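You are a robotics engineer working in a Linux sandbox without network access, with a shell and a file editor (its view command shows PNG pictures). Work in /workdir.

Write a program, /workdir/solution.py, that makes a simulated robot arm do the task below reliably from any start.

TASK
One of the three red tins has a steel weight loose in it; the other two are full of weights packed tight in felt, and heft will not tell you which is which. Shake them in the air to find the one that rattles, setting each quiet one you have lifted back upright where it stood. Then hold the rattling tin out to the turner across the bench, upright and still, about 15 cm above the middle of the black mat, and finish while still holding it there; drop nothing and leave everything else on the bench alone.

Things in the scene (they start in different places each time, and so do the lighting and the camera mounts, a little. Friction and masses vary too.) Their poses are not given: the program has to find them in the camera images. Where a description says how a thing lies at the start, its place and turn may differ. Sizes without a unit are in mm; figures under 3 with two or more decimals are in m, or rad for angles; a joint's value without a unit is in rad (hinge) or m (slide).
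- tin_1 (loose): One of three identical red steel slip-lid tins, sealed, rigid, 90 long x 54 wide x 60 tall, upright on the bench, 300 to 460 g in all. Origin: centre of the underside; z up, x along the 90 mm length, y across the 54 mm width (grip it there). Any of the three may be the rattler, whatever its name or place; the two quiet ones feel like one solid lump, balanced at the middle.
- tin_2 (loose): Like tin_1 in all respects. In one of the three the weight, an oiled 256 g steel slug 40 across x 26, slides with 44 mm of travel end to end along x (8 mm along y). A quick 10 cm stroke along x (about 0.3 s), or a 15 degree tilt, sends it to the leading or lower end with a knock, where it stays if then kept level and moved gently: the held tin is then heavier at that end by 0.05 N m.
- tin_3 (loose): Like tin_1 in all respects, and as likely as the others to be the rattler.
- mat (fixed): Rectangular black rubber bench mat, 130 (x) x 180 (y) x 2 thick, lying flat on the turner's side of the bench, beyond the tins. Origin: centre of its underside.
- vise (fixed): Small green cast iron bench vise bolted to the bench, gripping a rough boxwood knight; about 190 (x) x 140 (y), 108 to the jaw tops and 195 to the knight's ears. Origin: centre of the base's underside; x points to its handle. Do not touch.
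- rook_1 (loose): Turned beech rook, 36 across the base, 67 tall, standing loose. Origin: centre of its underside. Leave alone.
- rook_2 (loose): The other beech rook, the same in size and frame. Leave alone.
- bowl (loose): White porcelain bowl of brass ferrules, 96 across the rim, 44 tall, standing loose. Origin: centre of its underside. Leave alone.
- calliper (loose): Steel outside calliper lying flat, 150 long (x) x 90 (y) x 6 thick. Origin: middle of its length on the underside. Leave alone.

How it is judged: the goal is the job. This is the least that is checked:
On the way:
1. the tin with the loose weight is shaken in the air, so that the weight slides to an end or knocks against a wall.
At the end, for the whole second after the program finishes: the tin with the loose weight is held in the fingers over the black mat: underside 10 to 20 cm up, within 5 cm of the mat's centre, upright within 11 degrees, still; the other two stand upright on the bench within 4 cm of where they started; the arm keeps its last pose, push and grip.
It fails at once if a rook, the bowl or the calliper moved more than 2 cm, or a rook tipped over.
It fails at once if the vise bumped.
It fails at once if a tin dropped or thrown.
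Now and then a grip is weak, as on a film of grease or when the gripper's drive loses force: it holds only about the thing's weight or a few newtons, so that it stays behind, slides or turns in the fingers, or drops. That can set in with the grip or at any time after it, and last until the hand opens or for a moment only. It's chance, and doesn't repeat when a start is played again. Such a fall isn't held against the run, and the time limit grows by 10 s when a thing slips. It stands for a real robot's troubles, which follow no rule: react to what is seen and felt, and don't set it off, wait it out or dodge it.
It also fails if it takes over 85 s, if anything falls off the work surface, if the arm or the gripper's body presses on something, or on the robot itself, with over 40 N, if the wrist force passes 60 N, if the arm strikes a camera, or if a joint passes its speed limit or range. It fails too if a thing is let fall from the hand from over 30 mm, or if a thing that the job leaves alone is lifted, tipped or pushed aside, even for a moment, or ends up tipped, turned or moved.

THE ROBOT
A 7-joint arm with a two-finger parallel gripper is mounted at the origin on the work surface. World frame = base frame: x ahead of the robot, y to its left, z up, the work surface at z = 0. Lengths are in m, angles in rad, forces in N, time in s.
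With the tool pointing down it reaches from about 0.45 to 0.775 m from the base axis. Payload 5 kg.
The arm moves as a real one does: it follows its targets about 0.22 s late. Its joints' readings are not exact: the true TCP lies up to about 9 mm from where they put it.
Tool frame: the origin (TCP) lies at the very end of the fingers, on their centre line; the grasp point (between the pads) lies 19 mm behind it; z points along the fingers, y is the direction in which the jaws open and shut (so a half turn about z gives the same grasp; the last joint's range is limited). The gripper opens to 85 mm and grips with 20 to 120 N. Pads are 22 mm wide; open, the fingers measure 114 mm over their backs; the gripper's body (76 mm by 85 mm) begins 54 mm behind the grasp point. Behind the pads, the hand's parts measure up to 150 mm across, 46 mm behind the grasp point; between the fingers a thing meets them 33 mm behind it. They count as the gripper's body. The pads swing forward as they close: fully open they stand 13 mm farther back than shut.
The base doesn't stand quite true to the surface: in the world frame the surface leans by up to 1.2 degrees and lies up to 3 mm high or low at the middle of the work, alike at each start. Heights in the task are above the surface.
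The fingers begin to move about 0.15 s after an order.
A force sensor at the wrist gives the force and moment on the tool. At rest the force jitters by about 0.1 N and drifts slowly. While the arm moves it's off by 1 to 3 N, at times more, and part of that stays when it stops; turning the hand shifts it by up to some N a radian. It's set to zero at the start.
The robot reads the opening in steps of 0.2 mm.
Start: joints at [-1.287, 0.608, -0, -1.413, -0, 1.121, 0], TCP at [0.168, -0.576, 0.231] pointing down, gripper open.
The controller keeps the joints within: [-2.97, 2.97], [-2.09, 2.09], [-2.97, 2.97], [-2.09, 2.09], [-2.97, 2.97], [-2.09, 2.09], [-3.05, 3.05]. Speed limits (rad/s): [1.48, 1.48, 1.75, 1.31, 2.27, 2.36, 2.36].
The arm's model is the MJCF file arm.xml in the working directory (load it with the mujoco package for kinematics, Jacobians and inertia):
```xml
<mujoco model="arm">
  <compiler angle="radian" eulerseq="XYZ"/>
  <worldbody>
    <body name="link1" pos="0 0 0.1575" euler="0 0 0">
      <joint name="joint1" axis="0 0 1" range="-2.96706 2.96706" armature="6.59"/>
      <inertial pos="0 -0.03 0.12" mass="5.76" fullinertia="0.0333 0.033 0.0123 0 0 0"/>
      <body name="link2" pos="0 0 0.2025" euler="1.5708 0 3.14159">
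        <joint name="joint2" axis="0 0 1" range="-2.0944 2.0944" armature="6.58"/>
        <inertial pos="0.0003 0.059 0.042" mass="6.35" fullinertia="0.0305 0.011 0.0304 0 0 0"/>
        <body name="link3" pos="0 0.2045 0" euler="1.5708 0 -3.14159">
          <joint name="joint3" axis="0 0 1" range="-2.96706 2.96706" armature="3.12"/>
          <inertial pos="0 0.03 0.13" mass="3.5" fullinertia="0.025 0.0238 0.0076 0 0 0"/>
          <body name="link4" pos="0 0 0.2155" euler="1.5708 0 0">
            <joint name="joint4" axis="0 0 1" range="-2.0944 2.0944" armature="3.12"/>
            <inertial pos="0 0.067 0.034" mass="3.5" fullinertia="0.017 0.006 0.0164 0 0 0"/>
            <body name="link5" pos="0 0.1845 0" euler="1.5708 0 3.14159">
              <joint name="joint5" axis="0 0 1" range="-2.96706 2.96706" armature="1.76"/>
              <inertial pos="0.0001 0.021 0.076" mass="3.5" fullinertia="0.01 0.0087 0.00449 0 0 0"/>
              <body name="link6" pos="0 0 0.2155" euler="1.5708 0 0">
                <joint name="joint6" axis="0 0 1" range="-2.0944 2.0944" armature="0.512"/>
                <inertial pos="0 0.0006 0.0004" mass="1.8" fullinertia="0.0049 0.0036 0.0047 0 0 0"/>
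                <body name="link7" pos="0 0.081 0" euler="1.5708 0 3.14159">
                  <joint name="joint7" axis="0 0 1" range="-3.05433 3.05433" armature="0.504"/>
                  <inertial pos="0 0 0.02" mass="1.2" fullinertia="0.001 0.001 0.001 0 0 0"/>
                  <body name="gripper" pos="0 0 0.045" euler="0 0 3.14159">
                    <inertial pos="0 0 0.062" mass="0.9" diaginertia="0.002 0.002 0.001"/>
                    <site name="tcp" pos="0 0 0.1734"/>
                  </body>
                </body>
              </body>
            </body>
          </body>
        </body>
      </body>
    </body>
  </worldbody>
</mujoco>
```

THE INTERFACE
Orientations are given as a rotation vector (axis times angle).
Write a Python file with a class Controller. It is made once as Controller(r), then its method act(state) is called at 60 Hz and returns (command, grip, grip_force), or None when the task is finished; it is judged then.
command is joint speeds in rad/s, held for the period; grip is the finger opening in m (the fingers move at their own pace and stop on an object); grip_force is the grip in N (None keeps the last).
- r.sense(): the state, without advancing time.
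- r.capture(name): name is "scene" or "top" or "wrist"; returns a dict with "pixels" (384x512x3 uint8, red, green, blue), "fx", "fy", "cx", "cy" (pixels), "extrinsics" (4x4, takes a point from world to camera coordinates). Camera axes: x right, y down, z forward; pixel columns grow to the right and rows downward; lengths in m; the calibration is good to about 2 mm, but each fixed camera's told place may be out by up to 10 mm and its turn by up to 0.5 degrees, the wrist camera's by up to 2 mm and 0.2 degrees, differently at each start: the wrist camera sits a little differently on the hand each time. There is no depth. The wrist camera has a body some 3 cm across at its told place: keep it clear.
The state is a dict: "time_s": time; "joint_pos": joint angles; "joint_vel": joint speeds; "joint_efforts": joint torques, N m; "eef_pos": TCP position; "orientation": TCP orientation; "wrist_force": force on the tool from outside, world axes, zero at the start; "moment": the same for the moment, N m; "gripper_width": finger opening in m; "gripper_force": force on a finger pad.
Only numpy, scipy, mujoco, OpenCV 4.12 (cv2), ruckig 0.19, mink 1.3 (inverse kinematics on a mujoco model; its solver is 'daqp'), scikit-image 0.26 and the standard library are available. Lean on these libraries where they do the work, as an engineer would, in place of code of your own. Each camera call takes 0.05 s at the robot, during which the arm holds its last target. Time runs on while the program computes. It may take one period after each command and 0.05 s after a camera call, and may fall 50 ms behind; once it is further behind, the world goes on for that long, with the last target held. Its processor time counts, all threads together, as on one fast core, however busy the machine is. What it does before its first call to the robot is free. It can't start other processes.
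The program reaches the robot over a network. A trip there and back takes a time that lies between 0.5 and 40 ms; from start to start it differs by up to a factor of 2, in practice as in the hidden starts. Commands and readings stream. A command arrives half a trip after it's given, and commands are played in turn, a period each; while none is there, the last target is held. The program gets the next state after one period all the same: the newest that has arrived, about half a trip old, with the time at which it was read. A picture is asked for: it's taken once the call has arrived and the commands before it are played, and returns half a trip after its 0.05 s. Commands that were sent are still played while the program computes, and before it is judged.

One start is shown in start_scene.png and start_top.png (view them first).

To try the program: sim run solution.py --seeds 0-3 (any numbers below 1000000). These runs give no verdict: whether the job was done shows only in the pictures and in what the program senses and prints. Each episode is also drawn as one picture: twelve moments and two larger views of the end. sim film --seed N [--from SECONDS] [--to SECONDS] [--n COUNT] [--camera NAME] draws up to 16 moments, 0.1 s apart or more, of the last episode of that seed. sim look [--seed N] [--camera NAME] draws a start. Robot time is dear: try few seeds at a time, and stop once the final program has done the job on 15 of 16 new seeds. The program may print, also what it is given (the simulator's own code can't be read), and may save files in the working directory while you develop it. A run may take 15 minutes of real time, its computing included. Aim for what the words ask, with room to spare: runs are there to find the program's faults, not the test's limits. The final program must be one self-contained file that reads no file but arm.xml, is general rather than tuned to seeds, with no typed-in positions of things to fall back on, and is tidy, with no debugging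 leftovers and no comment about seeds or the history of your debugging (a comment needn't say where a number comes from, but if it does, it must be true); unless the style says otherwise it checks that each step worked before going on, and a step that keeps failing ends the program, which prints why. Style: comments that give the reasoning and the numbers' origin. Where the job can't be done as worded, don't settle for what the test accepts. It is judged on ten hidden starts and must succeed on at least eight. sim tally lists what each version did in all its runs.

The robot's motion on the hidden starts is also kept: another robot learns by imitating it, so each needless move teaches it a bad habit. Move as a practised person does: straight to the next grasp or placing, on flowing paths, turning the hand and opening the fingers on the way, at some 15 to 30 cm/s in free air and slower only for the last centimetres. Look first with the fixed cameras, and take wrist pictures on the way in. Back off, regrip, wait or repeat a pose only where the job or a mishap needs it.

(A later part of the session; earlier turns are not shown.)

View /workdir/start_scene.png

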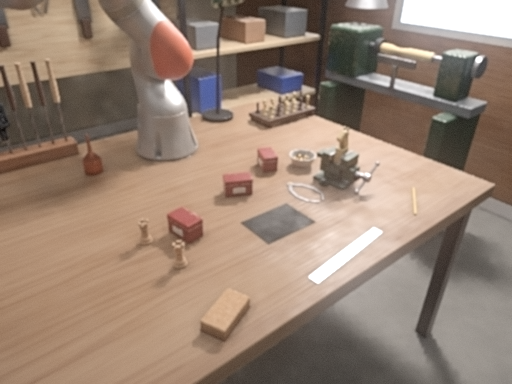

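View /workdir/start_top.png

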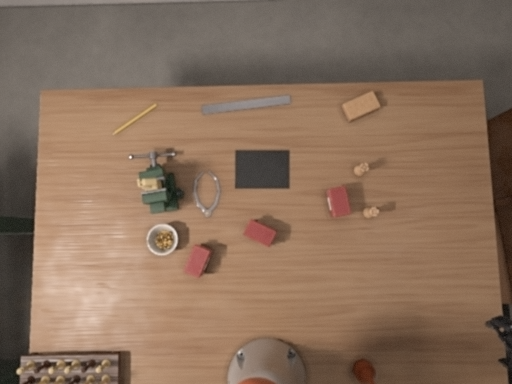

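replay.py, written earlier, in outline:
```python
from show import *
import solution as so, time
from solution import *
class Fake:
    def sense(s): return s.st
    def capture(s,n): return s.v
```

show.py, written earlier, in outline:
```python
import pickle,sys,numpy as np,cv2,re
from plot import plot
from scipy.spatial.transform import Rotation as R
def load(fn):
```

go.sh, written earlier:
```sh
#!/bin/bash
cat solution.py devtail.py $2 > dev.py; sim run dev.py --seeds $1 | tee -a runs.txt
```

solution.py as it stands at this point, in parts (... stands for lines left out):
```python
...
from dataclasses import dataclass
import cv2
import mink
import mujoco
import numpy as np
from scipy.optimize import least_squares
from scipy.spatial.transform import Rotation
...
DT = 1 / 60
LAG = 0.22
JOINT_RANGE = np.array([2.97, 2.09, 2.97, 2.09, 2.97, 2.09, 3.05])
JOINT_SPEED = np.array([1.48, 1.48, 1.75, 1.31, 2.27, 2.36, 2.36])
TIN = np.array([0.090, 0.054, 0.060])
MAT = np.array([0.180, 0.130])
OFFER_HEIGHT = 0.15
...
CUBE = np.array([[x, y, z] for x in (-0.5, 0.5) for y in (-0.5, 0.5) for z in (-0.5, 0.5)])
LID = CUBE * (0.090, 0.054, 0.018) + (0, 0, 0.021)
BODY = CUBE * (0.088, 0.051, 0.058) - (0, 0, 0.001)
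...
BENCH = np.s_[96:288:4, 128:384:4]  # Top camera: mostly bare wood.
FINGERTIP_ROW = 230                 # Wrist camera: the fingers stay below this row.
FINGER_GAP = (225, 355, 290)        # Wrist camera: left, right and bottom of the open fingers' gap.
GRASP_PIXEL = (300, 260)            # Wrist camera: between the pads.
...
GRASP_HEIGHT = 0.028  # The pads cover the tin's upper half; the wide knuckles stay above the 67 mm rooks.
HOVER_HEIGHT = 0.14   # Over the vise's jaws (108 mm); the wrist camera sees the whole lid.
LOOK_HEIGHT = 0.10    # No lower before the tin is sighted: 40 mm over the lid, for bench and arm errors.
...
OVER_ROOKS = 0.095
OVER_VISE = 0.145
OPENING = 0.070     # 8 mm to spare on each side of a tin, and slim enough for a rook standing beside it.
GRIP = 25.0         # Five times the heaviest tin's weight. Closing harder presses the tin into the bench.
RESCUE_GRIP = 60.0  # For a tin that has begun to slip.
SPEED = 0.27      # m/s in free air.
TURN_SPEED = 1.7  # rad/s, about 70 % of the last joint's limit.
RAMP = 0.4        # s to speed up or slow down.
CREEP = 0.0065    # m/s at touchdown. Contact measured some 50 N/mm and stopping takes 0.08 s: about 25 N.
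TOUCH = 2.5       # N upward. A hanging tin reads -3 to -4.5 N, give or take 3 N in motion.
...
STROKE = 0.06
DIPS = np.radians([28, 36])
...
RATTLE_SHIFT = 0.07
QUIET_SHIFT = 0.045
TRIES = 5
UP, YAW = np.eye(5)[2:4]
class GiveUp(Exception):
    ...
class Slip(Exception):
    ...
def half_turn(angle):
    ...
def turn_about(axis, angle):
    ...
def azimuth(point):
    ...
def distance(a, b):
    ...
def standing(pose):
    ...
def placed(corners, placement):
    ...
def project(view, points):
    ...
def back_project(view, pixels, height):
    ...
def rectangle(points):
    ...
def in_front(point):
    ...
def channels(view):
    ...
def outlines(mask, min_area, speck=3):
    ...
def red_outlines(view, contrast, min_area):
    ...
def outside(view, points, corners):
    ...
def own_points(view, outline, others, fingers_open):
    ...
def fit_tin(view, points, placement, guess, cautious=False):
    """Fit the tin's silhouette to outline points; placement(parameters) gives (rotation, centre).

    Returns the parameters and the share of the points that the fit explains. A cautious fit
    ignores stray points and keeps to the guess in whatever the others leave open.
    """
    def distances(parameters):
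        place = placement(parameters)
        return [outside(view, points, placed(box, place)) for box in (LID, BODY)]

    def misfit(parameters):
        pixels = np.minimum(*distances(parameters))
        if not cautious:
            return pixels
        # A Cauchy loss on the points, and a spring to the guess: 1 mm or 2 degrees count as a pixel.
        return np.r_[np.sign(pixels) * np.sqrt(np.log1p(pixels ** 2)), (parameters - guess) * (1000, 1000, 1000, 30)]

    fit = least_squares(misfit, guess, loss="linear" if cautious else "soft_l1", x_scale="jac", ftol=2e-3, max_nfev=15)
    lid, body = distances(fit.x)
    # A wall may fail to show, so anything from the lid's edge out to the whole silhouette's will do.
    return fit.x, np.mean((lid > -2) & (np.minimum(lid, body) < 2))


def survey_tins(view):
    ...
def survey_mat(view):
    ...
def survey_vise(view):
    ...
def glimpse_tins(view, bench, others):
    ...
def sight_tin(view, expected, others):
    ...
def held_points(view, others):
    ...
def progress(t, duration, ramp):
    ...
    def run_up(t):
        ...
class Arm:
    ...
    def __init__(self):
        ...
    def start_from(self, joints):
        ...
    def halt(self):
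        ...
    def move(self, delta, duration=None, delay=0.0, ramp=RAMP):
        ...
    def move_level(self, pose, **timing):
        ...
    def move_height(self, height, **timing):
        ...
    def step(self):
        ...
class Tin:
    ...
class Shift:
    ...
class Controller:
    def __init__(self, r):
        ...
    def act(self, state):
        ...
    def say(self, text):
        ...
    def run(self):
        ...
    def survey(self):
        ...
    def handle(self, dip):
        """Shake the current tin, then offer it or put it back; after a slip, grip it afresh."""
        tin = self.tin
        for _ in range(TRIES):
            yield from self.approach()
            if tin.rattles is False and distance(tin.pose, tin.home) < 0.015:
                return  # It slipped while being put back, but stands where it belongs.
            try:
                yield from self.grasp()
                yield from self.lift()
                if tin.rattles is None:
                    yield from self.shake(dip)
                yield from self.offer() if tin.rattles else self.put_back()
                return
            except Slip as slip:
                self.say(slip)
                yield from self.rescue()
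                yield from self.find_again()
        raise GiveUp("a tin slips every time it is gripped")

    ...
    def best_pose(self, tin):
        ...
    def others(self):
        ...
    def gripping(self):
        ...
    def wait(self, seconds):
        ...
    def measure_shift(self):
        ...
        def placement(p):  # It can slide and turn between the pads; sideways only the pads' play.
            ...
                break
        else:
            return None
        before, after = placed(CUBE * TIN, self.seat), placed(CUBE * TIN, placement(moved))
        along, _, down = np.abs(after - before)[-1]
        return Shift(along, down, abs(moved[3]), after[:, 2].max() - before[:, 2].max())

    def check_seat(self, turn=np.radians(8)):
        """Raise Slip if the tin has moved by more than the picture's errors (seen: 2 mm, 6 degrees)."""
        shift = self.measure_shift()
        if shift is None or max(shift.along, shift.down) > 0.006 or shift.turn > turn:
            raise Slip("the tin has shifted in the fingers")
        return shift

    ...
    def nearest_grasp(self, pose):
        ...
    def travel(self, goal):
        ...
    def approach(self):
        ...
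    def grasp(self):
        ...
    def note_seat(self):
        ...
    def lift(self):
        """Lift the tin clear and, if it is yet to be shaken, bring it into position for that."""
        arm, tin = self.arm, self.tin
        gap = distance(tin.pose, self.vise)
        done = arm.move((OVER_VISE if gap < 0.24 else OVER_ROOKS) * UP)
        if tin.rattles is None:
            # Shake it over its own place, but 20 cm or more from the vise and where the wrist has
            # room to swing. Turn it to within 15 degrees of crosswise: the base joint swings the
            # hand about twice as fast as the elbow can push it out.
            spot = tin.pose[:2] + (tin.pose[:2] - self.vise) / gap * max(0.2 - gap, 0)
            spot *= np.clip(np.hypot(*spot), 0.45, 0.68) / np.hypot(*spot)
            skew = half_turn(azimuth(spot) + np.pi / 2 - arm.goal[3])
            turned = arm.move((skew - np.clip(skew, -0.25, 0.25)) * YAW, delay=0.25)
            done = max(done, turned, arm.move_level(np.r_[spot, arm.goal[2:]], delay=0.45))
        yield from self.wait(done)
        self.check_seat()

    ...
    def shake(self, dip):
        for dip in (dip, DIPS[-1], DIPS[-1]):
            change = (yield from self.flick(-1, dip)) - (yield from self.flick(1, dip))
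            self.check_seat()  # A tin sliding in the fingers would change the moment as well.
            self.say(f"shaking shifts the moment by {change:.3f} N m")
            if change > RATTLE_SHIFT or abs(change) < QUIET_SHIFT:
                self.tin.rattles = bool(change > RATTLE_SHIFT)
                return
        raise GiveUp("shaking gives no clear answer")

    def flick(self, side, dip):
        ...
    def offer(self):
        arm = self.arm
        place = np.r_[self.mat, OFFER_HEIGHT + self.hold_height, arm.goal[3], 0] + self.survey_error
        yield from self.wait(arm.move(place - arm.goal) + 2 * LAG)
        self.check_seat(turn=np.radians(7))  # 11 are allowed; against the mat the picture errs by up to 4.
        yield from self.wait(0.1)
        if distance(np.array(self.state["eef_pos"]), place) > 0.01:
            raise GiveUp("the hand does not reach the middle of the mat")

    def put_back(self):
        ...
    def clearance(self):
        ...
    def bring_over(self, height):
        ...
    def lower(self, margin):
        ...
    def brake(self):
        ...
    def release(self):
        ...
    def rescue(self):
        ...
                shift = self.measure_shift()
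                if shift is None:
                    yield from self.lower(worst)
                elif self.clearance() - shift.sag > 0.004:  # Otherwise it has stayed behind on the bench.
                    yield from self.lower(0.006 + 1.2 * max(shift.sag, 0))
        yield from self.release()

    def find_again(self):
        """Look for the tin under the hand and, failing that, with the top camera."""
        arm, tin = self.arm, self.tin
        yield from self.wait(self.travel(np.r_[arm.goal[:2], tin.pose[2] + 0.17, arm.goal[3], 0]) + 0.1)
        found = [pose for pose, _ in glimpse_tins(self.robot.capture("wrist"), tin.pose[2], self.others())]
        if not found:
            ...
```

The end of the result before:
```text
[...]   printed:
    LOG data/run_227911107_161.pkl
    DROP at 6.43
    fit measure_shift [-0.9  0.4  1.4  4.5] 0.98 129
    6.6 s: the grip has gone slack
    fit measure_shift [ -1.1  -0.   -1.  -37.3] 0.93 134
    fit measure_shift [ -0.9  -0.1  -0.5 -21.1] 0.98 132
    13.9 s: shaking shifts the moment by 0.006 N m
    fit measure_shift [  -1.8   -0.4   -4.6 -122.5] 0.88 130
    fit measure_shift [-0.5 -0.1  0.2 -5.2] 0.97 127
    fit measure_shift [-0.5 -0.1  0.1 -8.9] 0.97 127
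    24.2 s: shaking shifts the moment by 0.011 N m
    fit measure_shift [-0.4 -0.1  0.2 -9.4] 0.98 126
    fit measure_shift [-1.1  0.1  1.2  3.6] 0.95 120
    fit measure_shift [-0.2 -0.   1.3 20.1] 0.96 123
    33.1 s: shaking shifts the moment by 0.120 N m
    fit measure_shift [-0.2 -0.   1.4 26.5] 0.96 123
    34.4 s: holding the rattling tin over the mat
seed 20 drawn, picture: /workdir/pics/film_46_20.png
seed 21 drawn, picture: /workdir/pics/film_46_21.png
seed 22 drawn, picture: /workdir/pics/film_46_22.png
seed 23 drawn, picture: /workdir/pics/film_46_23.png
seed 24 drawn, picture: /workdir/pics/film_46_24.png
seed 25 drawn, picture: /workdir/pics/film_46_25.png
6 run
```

```bash
cd /workdir; cp solution.py v3.py; python - <<'E'
s=open('solution.py').read()
def rep(a,b):
    global s
    assert a in s,a
    s=s.replace(a,b)
rep("""        pixels = np.minimum(*distances(parameters))
        if not cautious:
            return pixels
""","""        lid, body = distances(parameters)
        pixels = np.minimum(lid, body)
        if not cautious:
            return pixels
        pixels = np.where(np.abs(lid) < np.abs(pixels), lid, pixels)  # A wall may fail to show.
""")
rep("    # A wall may fail to show, so anything from the lid's edge out to the whole silhouette's will do.\n","    # Anything from the lid's edge out to the whole silhouette's counts as explained.\n")
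open('solution.py','w').write(s)
E
S="133 13 15 3 4 6 7 9 10 11 12 20 21 22 23 24 25"; python replay.py $S; cat > z3.py <<'E'
from replay import *
ims=[]
for sd,tt in ((22,10.5),(22,30.5),(25,14.7),(6,5)):
  best=None
  for c,v,st in cases(sd):
    if best is None or abs(st['time_s']-tt)<best[0]: best=(abs(st['time_s']-tt),v,c.seat,c.camera_on_hand,c.others(),st['time_s'])
  ref=[p for p in load(logof(sd))[1] if p[3] in('note_seat','grasp') and p[2]['time_s']<best[5]][-1][1]
  for v in (ref,best[1]):
    pts=held_points(v,best[4]);im=cv2.resize(v['pixels'][130:245,215:400,::-1],None,fx=4,fy=4,interpolation=cv2.INTER_CUBIC)
    vv=dict(v,extrinsics=best[3])
    for b in (LID,BODY): cv2.polylines(im,[cv2.convexHull(np.int32((project(vv,placed(b,best[2]))-(215,130)+.5)*4))],True,(255,255,255),1)
    for p in pts: cv2.circle(im,tuple(np.int32((p-(215,130)+.5)*4).tolist()),2,(0,255,0),-1)
    ims.append(im)
cv2.imwrite('m.png',np.vstack([np.hstack(ims[i:i+2]) for i in range(0,len(ims),2)]))
E
python z3.py
```

View /workdir/m.png

```text
133 5s:1.6/0.1/2 8s:1.6/0.1/2 14s:0.2/0.5/1 17s:0.0/0.4/1 23s:0.1/0.4/0 24s:1.2/0.0/1 31s:0.2/0.5/0 33s:0.9/0.1/1 39s:0.5/0.4/0 41s:0.4/2.0/0 47s:0.9/1.6/1 53s:0.1/0.4/0 55s:1.0/0.1/1
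13 5s:0.4/0.4/1 8s:0.5/0.3/1 15s:0.6/0.6/1 18s:0.4/0.4/1 24s:0.1/1.5/1 27s:0.1/1.3/0 28s:0.3/0.9/1
15 5s:1.1/0.4/1 8s:0.8/0.3/2 10s:1.1/2.5/3
3 4s:0.9/0.3/0 7s:0.9/0.1/0 13s:0.8/1.3/3 16s:1.2/0.9/2 17s:1.3/0.2/0
4 5s:0.8/1.8/2 8s:0.5/1.8/2 10s:0.9/0.7/1
6 5s:1.3/1.0/2 8s:1.6/1.5/4 15s:1.0/1.3/1 18s:1.3/1.1/1 24s:0.5/0.1/0 27s:0.5/0.3/1 29s:0.8/1.3/2
7 5s:0.6/2.3/2 8s:0.4/2.2/1 14s:1.6/1.4/3 17s:1.4/1.2/3 24s:0.4/0.4/1 27s:0.1/0.4/1 28s:0.6/1.3/2
9 5s:0.8/0.5/1 8s:0.8/0.4/1 13s:1.0/0.0/1 16s:1.0/0.0/1 23s:1.6/0.2/2 26s:1.1/0.4/2 27s:1.3/1.3/4
10 4s:1.1/57.9/1 8s:0.4/5.0/1 16s:0.6/0.4/0 19s:0.8/0.4/0 26s:1.1/0.4/1 29s:1.2/0.8/2 35s:2.3/0.0/2 38s:2.2/0.2/2 40s:1.5/0.8/2
11 4s:1.1/1.0/2 7s:1.4/0.9/2 9s:0.8/0.3/0
12 6s:0.8/0.7/1 9s:2.3/1.3/4 10s:1.1/2.4/4
20 9s:1.0/0.2/1 12s:1.0/0.3/1 13s:1.0/0.4/0 19s:1.1/0.4/1 22s:1.0/0.5/1 23s:1.2/0.0/1 28s:1.3/1.8/1 31s:1.0/1.4/1 32s:0.9/1.6/1
21 5s:0.6/12.6/1 9s:0.4/25.2/4 16s:0.6/0.1/1 19s:0.8/0.2/1 20s:0.4/0.7/3
22 5s:0.3/0.8/2 10s:1.1/1.2/3 13s:1.1/1.2/3 15s:0.0/0.1/0 21s:0.3/0.8/0 24s:0.3/0.9/0 25s:1.0/1.0/1 31s:0.3/1.4/2 34s:0.6/1.5/2 35s:0.8/0.6/1
23 5s:0.3/0.6/1 11s:0.3/0.8/1 14s:0.7/0.9/1 16s:0.7/0.7/0
24 5s:0.2/0.6/0 8s:0.0/0.6/0 12s:0.5/0.5/0 14s:0.6/0.4/0
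25 5s:0.9/1.2/0 11s:0.9/0.9/3 14s:0.6/0.7/2 15s:0.8/0.5/2 21s:0.3/0.4/0 24s:0.2/0.6/1 25s:0.1/0.6/1 30s:1.2/1.1/0 33s:0.8/0.4/1 34s:1.1/0.3/2
```

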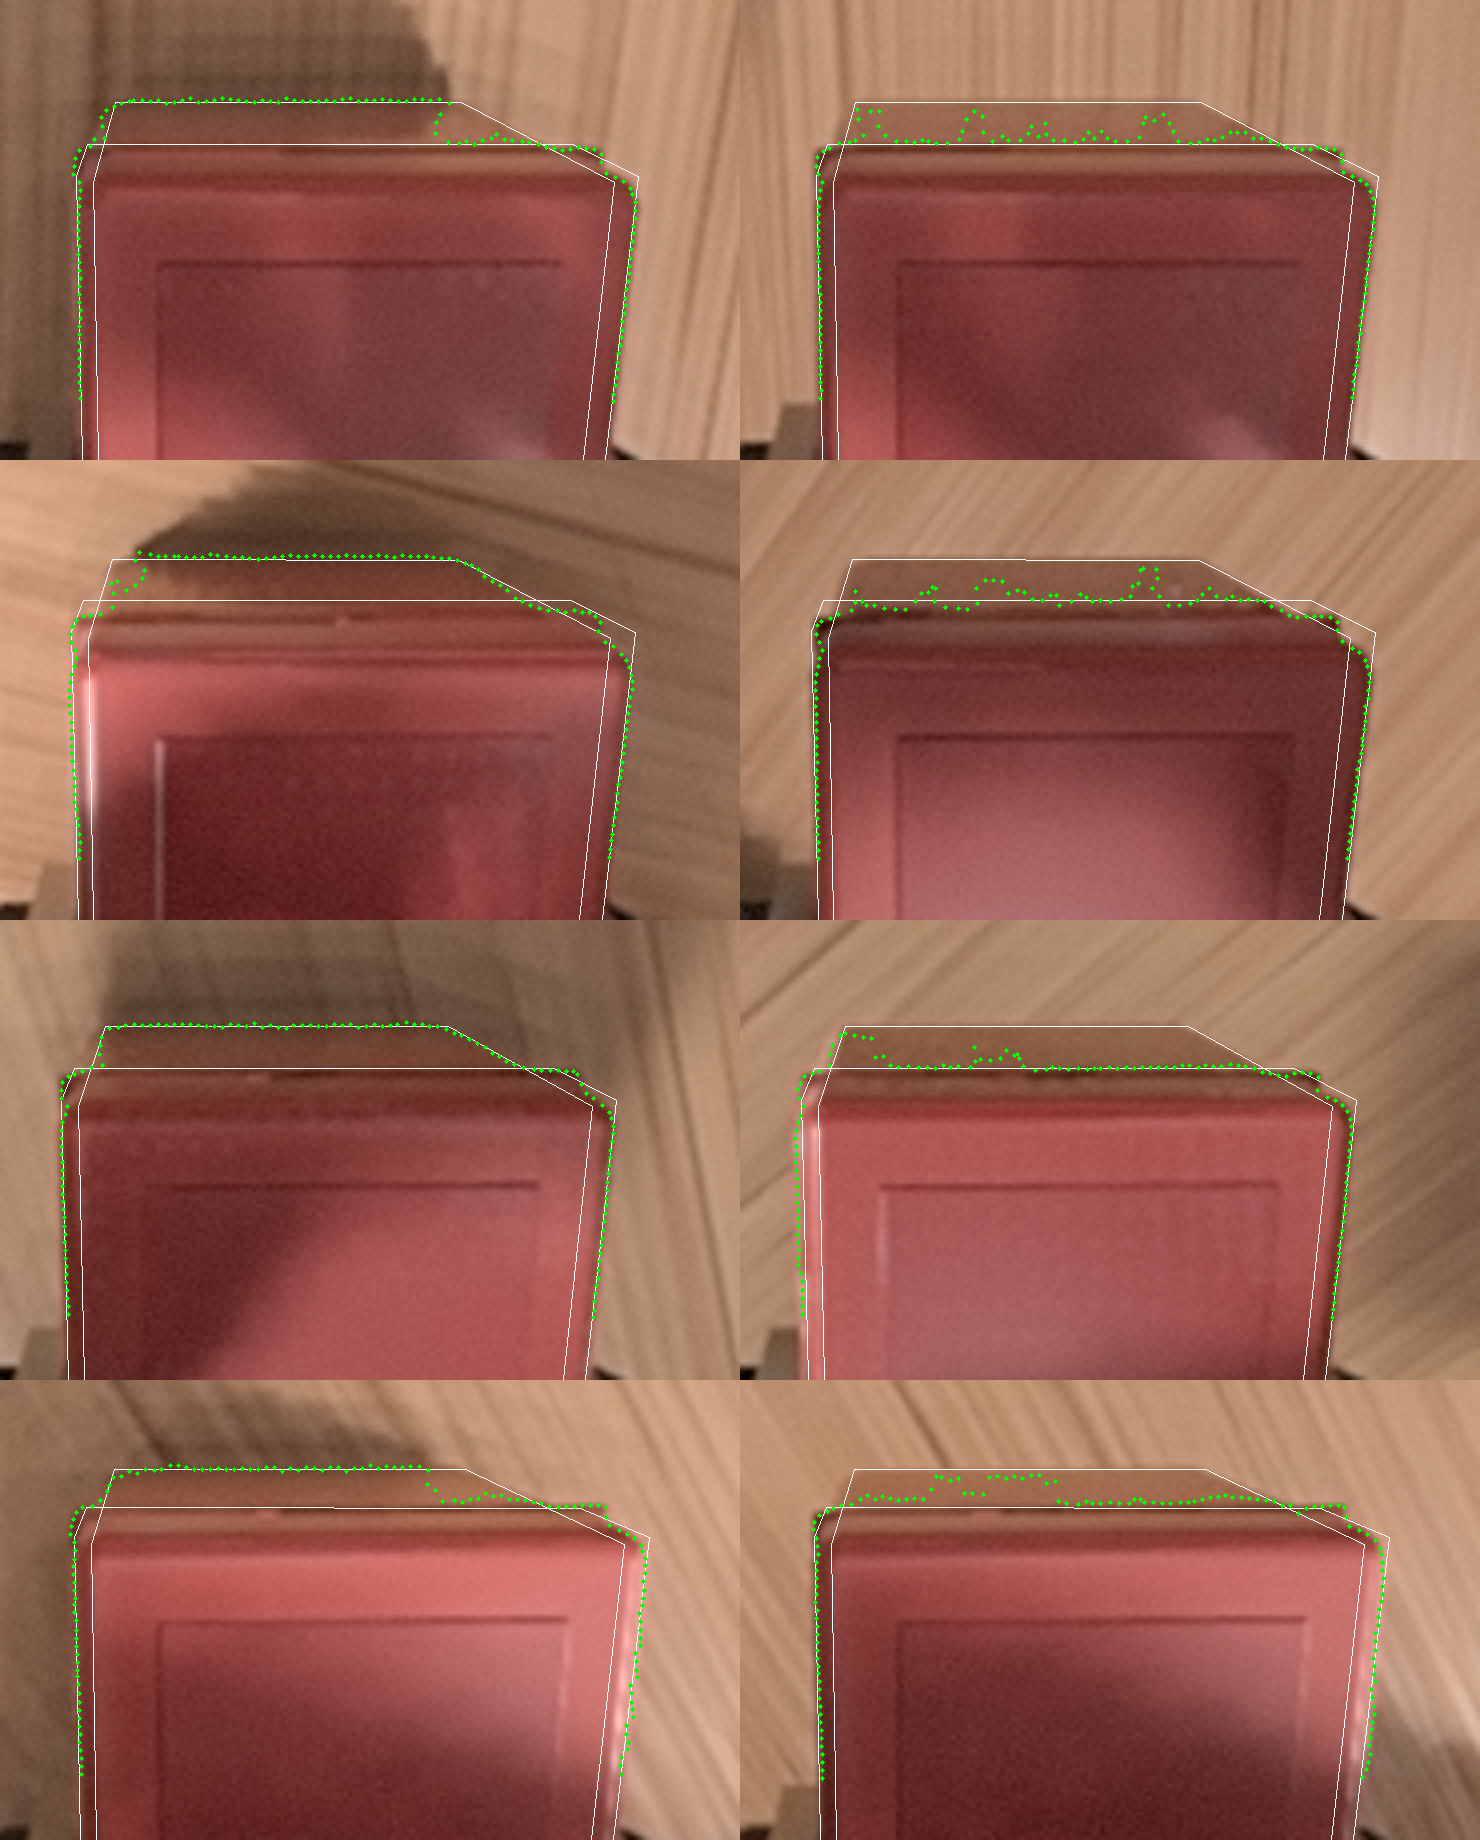

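```bash
cd /workdir; python - <<'E'
s=open('solution.py').read()
def rep(a,b):
    global s
    assert a in s,a
    s=s.replace(a,b)
rep("def check_seat(self, turn=np.radians(8)):","def check_seat(self):")
rep("shift.turn > turn:","shift.turn > np.radians(7):")
rep("""self.check_seat(turn=np.radians(7))  # 11 are allowed; against the mat the picture errs by up to 4.""","self.check_seat()")
rep('''"""Raise Slip if the tin has moved by more than the picture's errors (seen: 2 mm, 6 degrees)."""''','''"""Raise Slip if the tin has clearly moved. Unmoved tins measured up to 2.5 mm and 4 degrees."""''')
open('solution.py','w').write(s)
E
cat > askew.py <<'E'
_B2=Controller
class Controller(_B2):
    n=0;th=0
    def grasp(s):
        A=[12,-12,30,-30]; s.th=np.radians(A[s.n]) if s.n<4 else 0; s.n+=1
        print('ASKEW',np.degrees(s.th))
        if s.th: s.tin.pose=s.tin.pose+(0,0,0,0,s.th)
        yield from super().grasp()
    def note_seat(s):
        z=s.tin.pose[2]; super().note_seat()
        if s.th: s.seat=np.diag([1.,-1,-1]),np.array([0,0,s.hold_height-0.03]); s.tin.pose[4]=0; s.tin.pose[2]=z+.002; s.hold_height=.026; s.seat=np.diag([1.,-1,-1]),np.array([0,0,-.004])
    def lift(s):
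        if s.th:
            s.arm.move(0.11*UP); yield from s.wait(s.arm.move(-s.th*np.eye(5)[4],delay=0.5)+0.3); s.check_seat(); print('MISSED')
            raise Slip('x')
        yield from super().lift()
E
cat > drop2.py <<'E'
_B2=Controller
_gl=glimpse_tins
def glimpse_tins(*a):
    import sys
    if sys._getframe(1).f_code.co_name=='find_again' and not hasattr(_gl,'x'): _gl.x=1; print('HIDE'); return []
    return _gl(*a)
class Controller(_B2):
    t0=-9;a=b=False
    def offer(s):
        if not s.a: s.a=True; s.t0=s.state['time_s']+0.6+(s.tin.pose[0]*1e4%1)*0.7; print('DROP in offer',s.t0)
        yield from super().offer()
    def put_back(s):
        if not s.b: s.b=True; s.t0=s.state['time_s']+0.2+(s.tin.pose[0]*1e4%1)*0.5; print('DROP in put_back',s.t0)
        yield from super().put_back()
    def act(s,st):
        out=super().act(st)
        if out is not None and s.t0<st['time_s']<s.t0+0.2 and s.opening==0: return out[0],0.058,out[2]
        return out
E
./go.sh 15 askew.py | grep -v "fit \(note\|sight\)"; ./go.sh 14,16,3 drop2.py | grep -v "fit "
```

```text
seed 15: ran (39.13 s)
  peaks (forces smoothed over 0.04 s; joint_speed as a share of its limit): {'wrist_N': 20.23, 'joint_speed': 0.82}
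  printed:
    LOG data/run_228099401_235.pkl
    ASKEW 12.000000000000002
    fit measure_shift [ -1.   -1.4  -1.2 155.6] 0.83 127
    4.8 s: the tin has shifted in the fingers
    fit measure_shift [ -0.9  -1.5  -1.4 153.4] 0.83 127
    ASKEW -12.000000000000002
    10.5 s: the grip has gone slack
    fit measure_shift [  5.4  -1.6   3.7 -94.7] 0.98 141
    ASKEW 29.999999999999996
    fit measure_shift [ 0.7 -0.6 -0.4 17.7] 0.6 131
    fit measure_shift [ 0.2 -1.1  3.2 22.5] 0.59 131
    17.2 s: the tin has shifted in the fingers
    fit measure_shift [ 0.8 -0.6 -0.5 12.2] 0.6 131
    fit measure_shift [ 0.3 -1.1  3.1 16.2] 0.58 131
    ASKEW -29.999999999999996
    27.2 s: the grip has gone slack
    fit measure_shift [11.1 -1.2  5.5 85.6] 0.68 157
    fit measure_shift [ 14.1  -1.3   6.4 -32.2] 0.83 157
    ASKEW 0.0
    fit measure_shift [-0.2  0.1  1.3 13.9] 0.98 134
    fit measure_shift [ 0.3  0.1  1.3 23.3] 0.99 134
    35.5 s: shaking shifts the moment by 0.123 N m
    fit measure_shift [ 0.8 -0.8  0.3 53.9] 1.0 111
    37.8 s: holding the rattling tin over the mat
seed 15 drawn, picture: /workdir/pics/film_47_15.png
1 run
seed 14: ran (31.91 s)
  peaks (forces smoothed over 0.04 s; joint_speed as a share of its limit): {'wrist_N': 16.11, 'joint_speed': 0.79}
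  printed:
    LOG data/run_228241736_191.pkl
    7.9 s: shaking shifts the moment by 0.011 N m
    DROP in put_back 8.291776242442628
    8.5 s: the grip has gone slack
    HIDE
    24.6 s: shaking shifts the moment by 0.121 N m
    DROP in offer 25.260491640716864
    25.4 s: the grip has gone slack
    30.6 s: holding the rattling tin over the mat
seed 16: ran (26.77 s)
  peaks (forces smoothed over 0.04 s; joint_speed as a share of its limit): {'wrist_N': 17.24, 'joint_speed': 0.82}
  printed:
    LOG data/run_228241689_239.pkl
    7.2 s: shaking shifts the moment by -0.002 N m
    DROP in put_back 7.4960661192058895
    7.7 s: the grip has gone slack
    HIDE
    18.9 s: shaking shifts the moment by 0.114 N m
    DROP in offer 20.171709369879775
    20.3 s: the grip has gone slack
    25.5 s: holding the rattling tin over the mat
seed 3: ran (26.31 s)
  peaks (forces smoothed over 0.04 s; joint_speed as a share of its limit): {'wrist_N': 18.23, 'joint_speed': 0.82}
  printed:
    LOG data/run_228241632_196.pkl
    7.5 s: shaking shifts the moment by 0.005 N m
    DROP in put_back 7.774079653892395
    8.0 s: the grip has gone slack
    HIDE
    18.5 s: shaking shifts the moment by 0.124 N m
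    DROP in offer 19.710229328819096
    19.9 s: the grip has gone slack
    25.0 s: holding the rattling tin over the mat
seed 3 drawn, picture: /workdir/pics/film_50_3.png
seed 14 drawn, picture: /workdir/pics/film_50_14.png
seed 16 drawn, picture: /workdir/pics/film_50_16.png
3 run
```

```bash
cd /workdir; python show.py 15 0 33; cp m2.png m3.png
```

View /workdir/m3.png

View /workdir/m.png

View /workdir/pics/film_50_14.png

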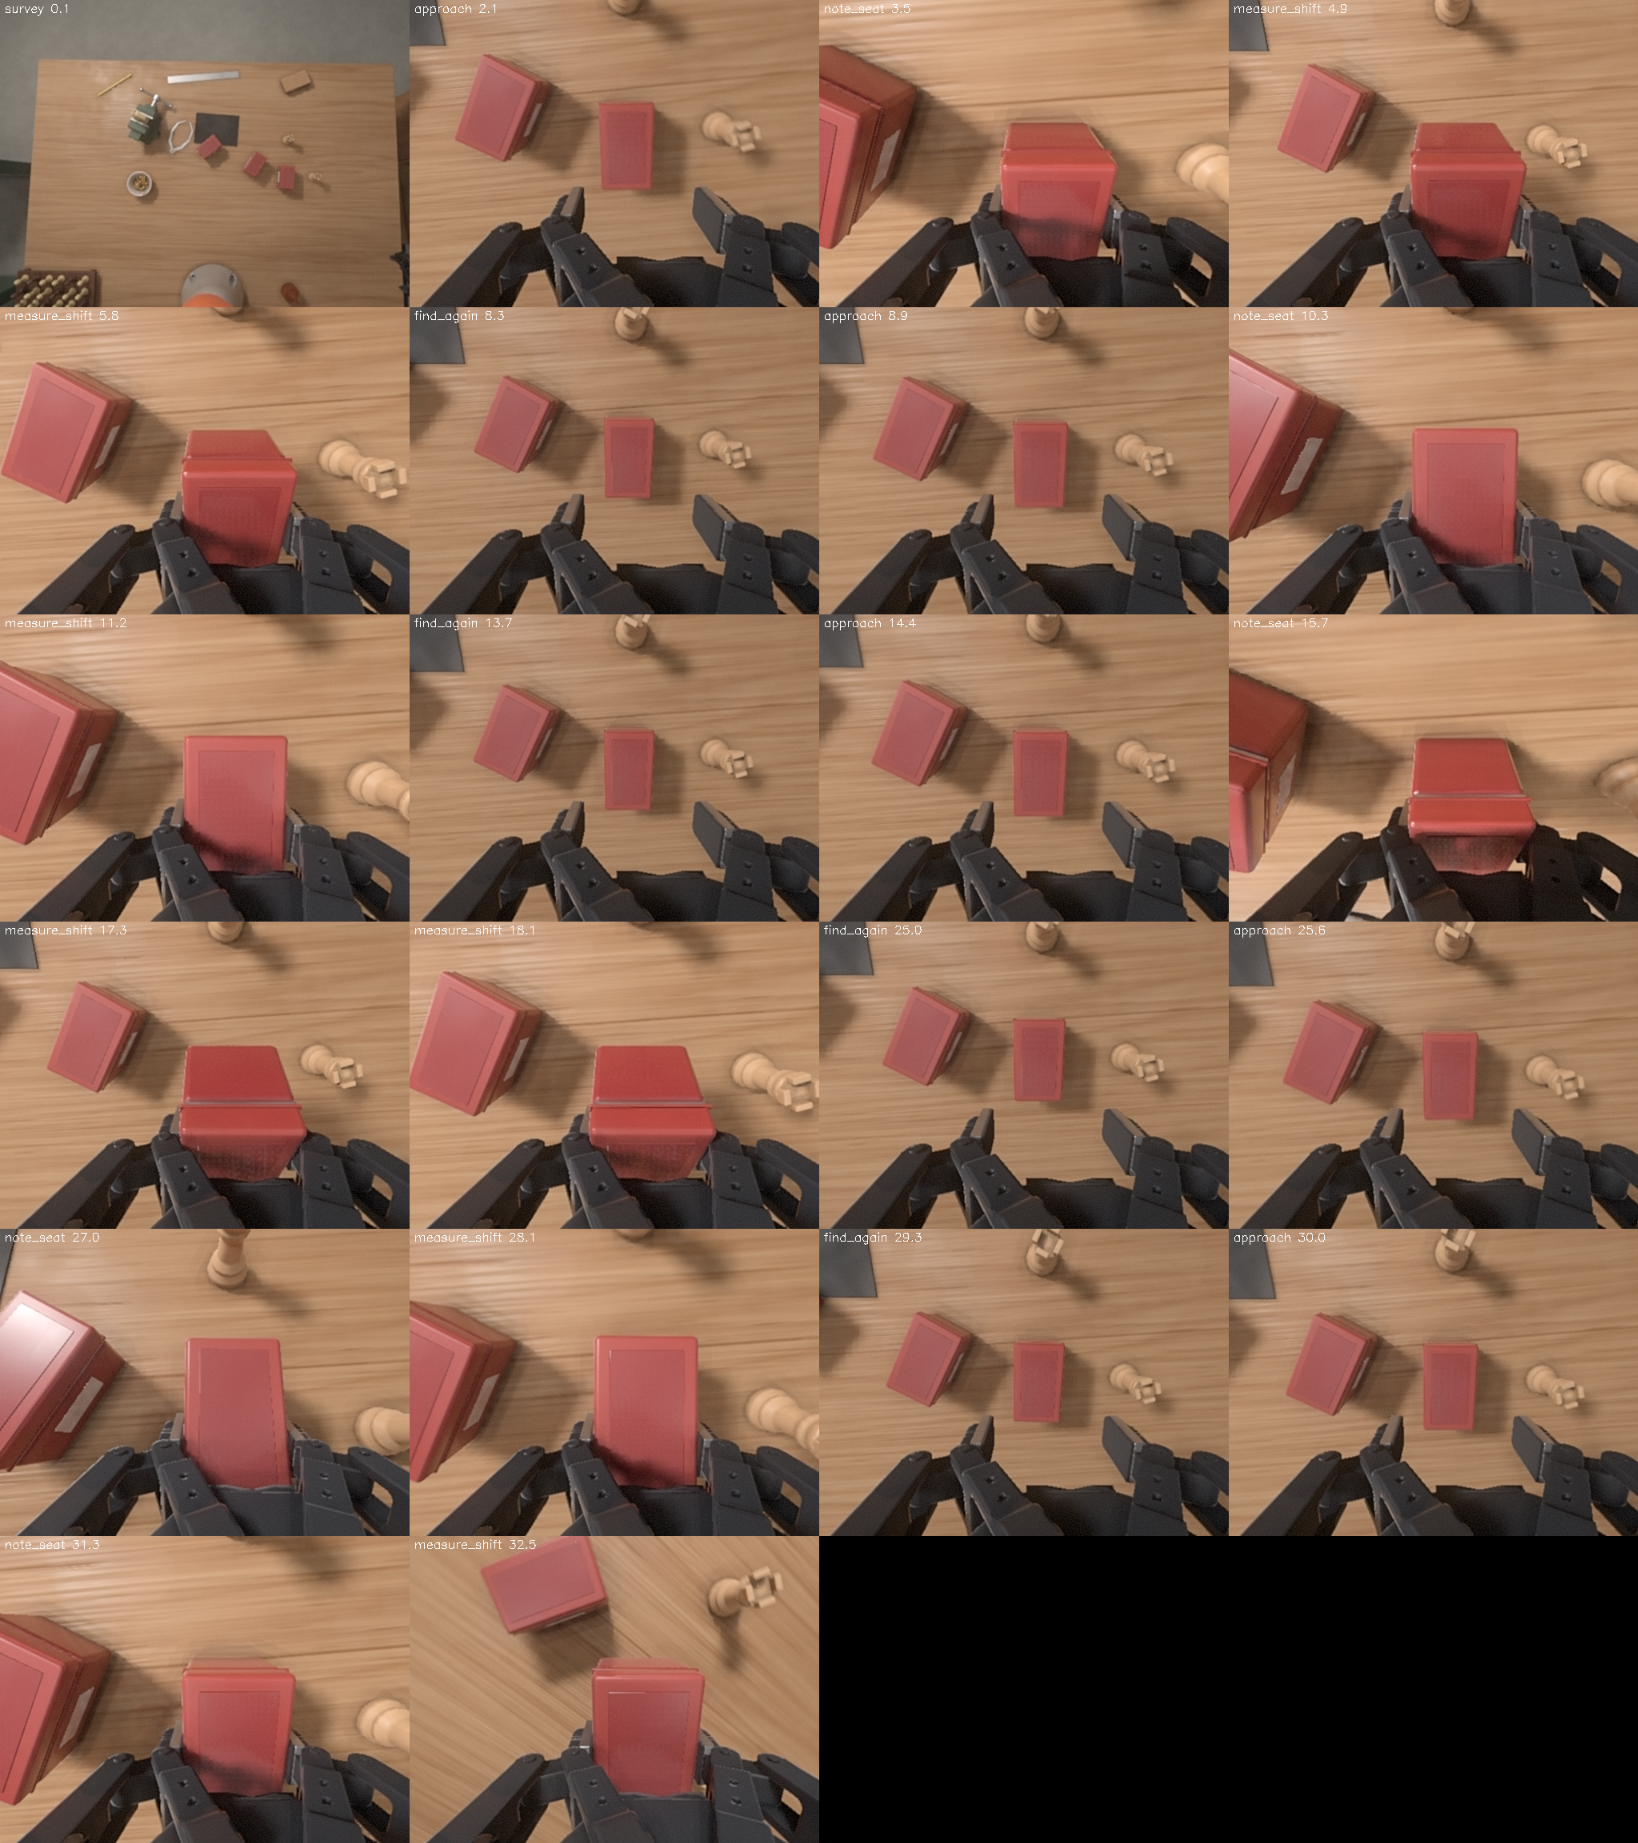

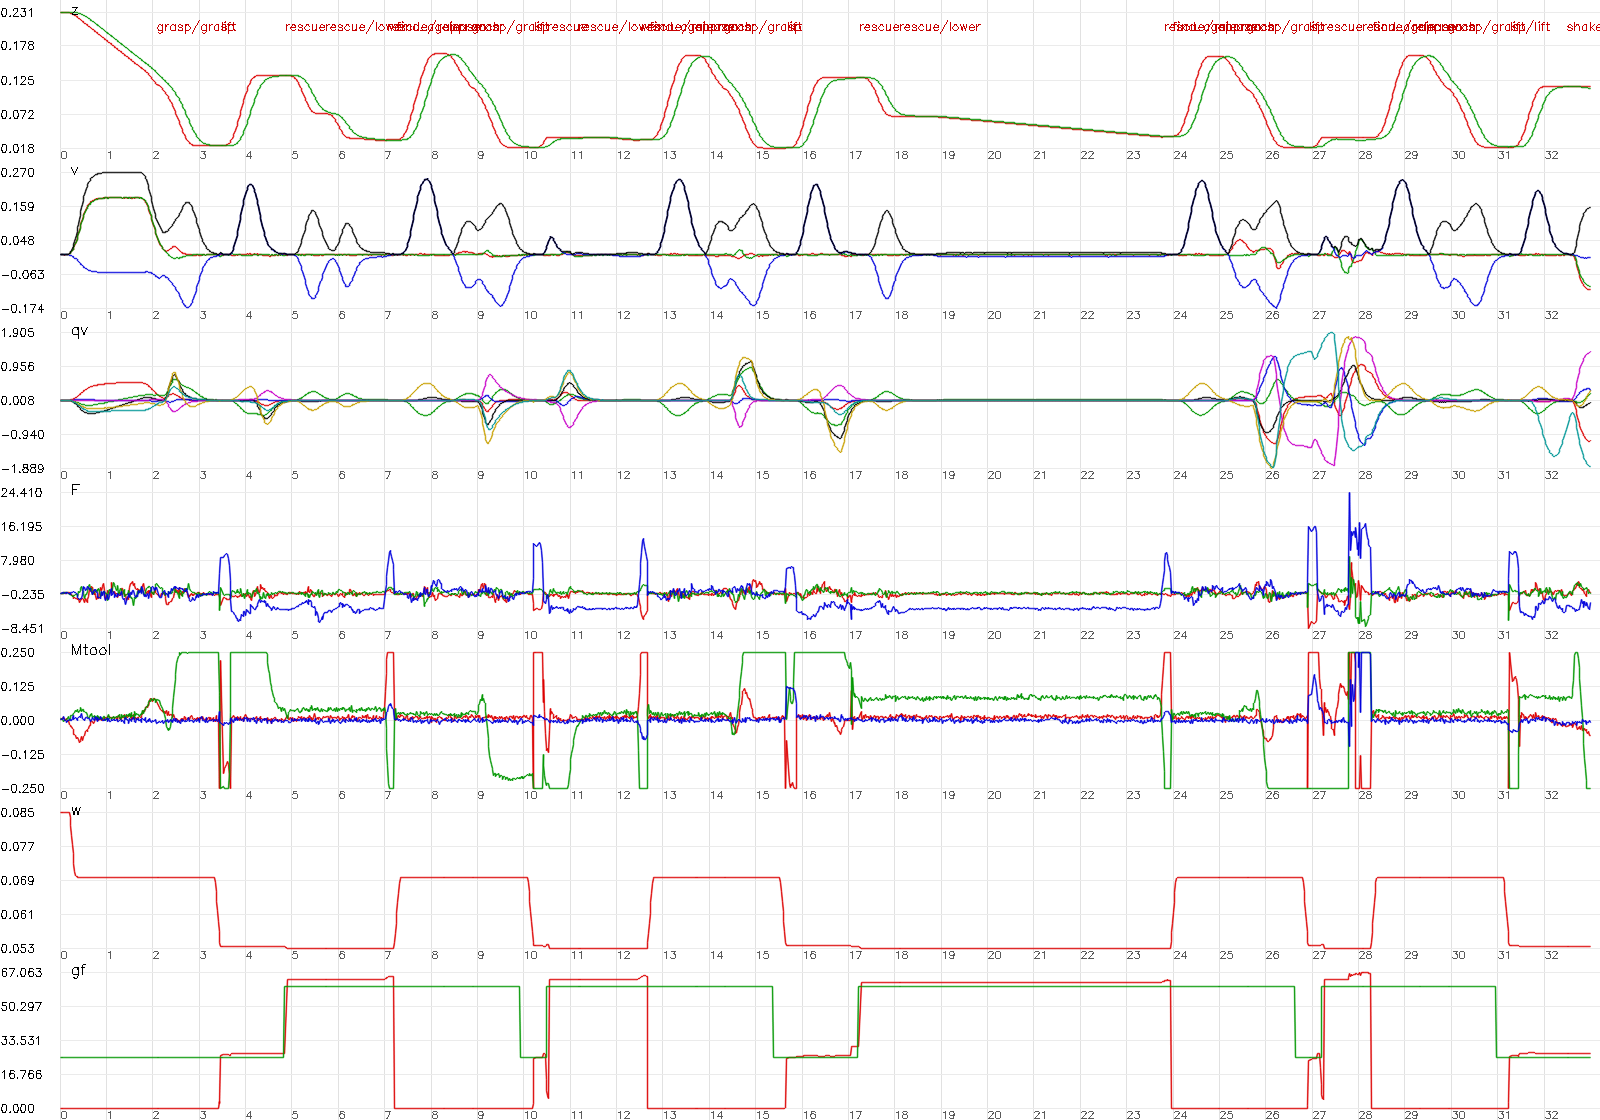

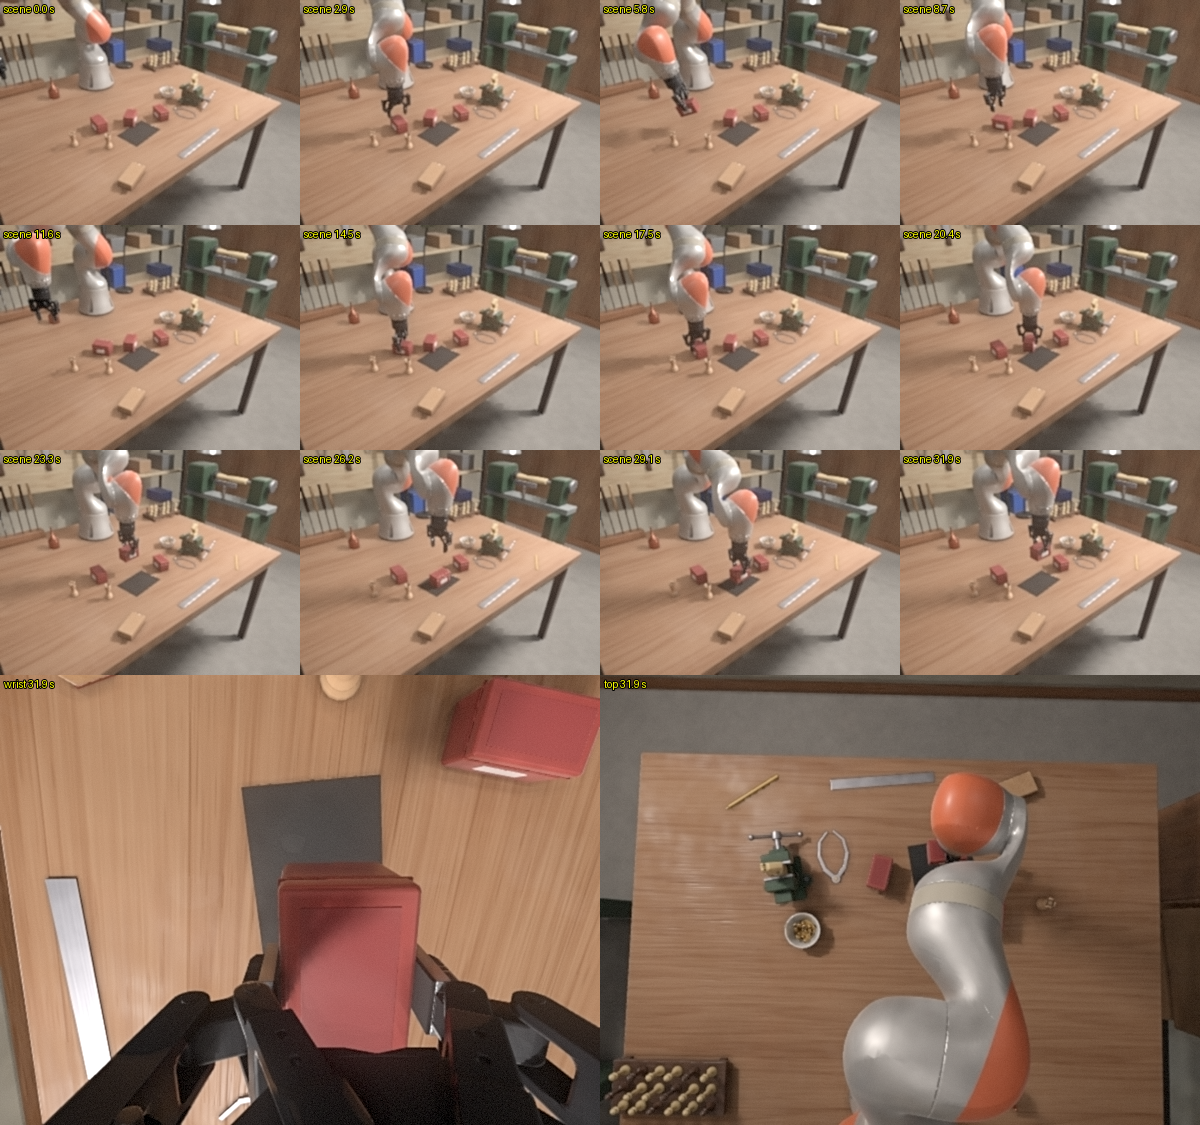

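```bash
cd /workdir; cat > z4.py <<'E'
from show import *
import glob
from solution import *
def prof(v):
    g=np.log(v['pixels'][:,275:335].astype(np.float32).mean(2)+20)
    p=np.median(np.abs(g[2:]-g[:-2]),axis=1) if 0 else np.abs(np.median(g[2:]-g[:-2],axis=1))
    return cv2.GaussianBlur(np.sqrt(np.float32(p))[:,None],(1,7),1.5)
out=[];strip=[]
for f in sorted(glob.glob('data/run_*')):
    P=load(f)[1];ref=None;o=[]
    for n,v,st,who in P:
        if who in('grasp','note_seat'): ref=prof(v);rv=v
        elif who in('measure_seat','measure_shift'):
            c=cv2.matchTemplate(prof(v)[162-30:215+30],ref[162:215],cv2.TM_CCOEFF_NORMED)[:,0]
            o.append('%d(%.2f|%.2f)'%(c.argmax()-30,c[30-7:30+8].max(),max(c[:22].max(),c[39:].max())))
    if o: print(f[-12:],' '.join(o))
E
python z4.py
```

```text
1756_219.pkl 0(0.94|0.50) 0(0.93|0.53) 0(0.98|0.59) -1(0.98|0.69) -1(0.95|0.61)
1756_229.pkl 0(0.98|0.57) 0(0.98|0.68) 0(0.98|0.65)
2508_203.pkl 0(0.80|0.76) 0(0.88|0.60) 0(0.89|0.54)
32564_94.pkl 1(0.93|0.59) 2(0.95|0.58) 2(0.96|0.60) 0(0.96|0.58) 0(0.95|0.49) -1(0.81|0.57) -1(0.75|0.55) 0(0.90|0.50)
8964_138.pkl 0(0.89|0.49) 0(0.90|0.46) 0(0.86|0.29) 0(0.86|0.31) -1(0.80|0.54) -14(0.62|0.62) -1(0.72|0.56)
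9262_223.pkl 0(0.77|0.55) -1(0.74|0.53) -1(0.72|0.62)
99299_40.pkl 0(0.97|0.59) 0(0.96|0.55) -1(0.85|0.47) -1(0.77|0.47) 0(0.94|0.46) -1(0.94|0.49) 0(0.91|0.50)
9410_133.pkl 0(0.97|0.36) 0(0.97|0.35) 0(0.96|0.63) 0(0.97|0.54) -1(0.93|0.79) -1(0.94|0.79) -1(0.93|0.89)
1704_142.pkl 0(0.74|0.57) 1(0.69|0.57) 0(0.97|0.76) 0(0.95|0.77) 0(0.91|0.34) -1(0.70|0.45) -1(0.96|0.31)
5649_253.pkl -11(0.54|0.65) -3(0.90|0.74) 0(0.94|0.66) 0(0.96|0.61) 1(0.82|0.44) 1(0.88|0.54) 28(0.68|0.80) 28(0.74|0.85) 28(0.74|0.84)
3335_111.pkl 0(0.98|0.87) -1(0.97|0.79) -1(0.98|0.78)
3763_136.pkl 0(0.80|0.66) 2(0.83|0.65) 2(0.81|0.70)
0844_233.pkl 0(0.93|0.76) 0(0.94|0.77) -1(0.85|0.27) -1(0.67|0.27) -1(0.78|0.36)
01459_41.pkl 1(0.91|0.63) 1(0.85|0.66) 0(0.95|0.39) -1(0.94|0.34) -1(0.89|0.50) -1(0.90|0.27) 0(0.92|0.34) 0(0.88|0.22) -1(0.89|0.41) -1(0.90|0.41)
3650_225.pkl 1(0.89|0.61) 0(0.94|0.71) 1(0.92|0.63) 1(0.93|0.67) 0(0.99|0.73) 0(0.97|0.73)
43355_26.pkl -1(0.69|0.54) 0(0.75|0.46) 0(0.89|0.55) 0(0.89|0.56) 0(0.81|0.65)
1163_255.pkl -1(0.64|0.54) 0(0.69|0.60) 0(0.73|0.67)
1294_184.pkl 0(0.94|0.51) 0(0.88|0.64) 0(0.93|0.66) 0(0.92|0.63) 0(0.94|0.49) 0(0.97|0.51) 0(0.96|0.56) 0(0.98|0.58) -1(0.88|0.54) -1(0.87|0.56) -1(0.90|0.49) 0(0.95|0.45) 0(0.95|0.51)
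1380_120.pkl 1(0.90|0.65) 1(0.84|0.68) -3(0.91|0.40) -3(0.88|0.30) 0(0.96|0.64) -1(0.93|0.66) -2(0.94|0.52)
1408_231.pkl 1(0.90|0.55) 0(0.94|0.59) 0(0.90|0.63)
6135_186.pkl 0(0.97|0.79) 0(0.98|0.55) 0(0.99|0.53) 0(0.95|0.63) -1(0.84|0.64) 0(0.87|0.62) 0(0.79|0.45) 30(0.45|0.68) -1(0.74|0.60) 0(0.74|0.54)
06200_53.pkl 0(0.97|0.71) 0(0.96|0.69) 0(0.90|0.76) 0(0.68|0.51) 2(0.76|0.50) 0(0.98|0.51) 0(0.83|0.46) -1(0.86|0.45) -1(0.89|0.47)
6571_253.pkl -8(0.84|0.85) -12(0.52|0.79) 0(0.95|0.62) 0(0.92|0.65) -1(0.93|0.67)
6589_171.pkl 0(0.99|0.59) 0(0.97|0.45) 0(0.97|0.39) 0(0.95|0.70)
68639_13.pkl 0(0.96|0.60) -1(0.95|0.63) 0(0.98|0.38) 0(0.96|0.49)
1107_161.pkl 0(0.94|0.73) 0(0.90|0.57) 0(0.89|0.57) 0(0.92|0.43) -1(0.90|0.49) -1(0.90|0.46) 0(0.81|0.45) -1(0.89|0.32) -3(0.86|0.33) -2(0.88|0.37)
9401_235.pkl 0(0.67|0.22) 0(0.61|0.37) 0(0.91|0.75) -9(0.69|0.76) -9(0.73|0.81) 14(0.27|0.50) 0(0.94|0.64) 0(0.93|0.63) 0(0.88|0.56)
1632_196.pkl -1(0.95|0.45) -1(0.95|0.51) 0(0.97|0.68) -1(0.95|0.75) 0(0.98|0.60) 0(0.95|0.68)
1689_239.pkl 0(0.86|0.59) 0(0.88|0.65) 0(0.80|0.68) -1(0.90|0.78) 0(0.98|0.61) 0(0.96|0.57)
1736_191.pkl 0(0.89|0.69) 0(0.92|0.72) 0(0.98|0.85) -1(0.94|0.74) 0(0.85|0.26) -1(0.75|0.31) 0(0.47|0.40) 0(0.57|0.40)
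```

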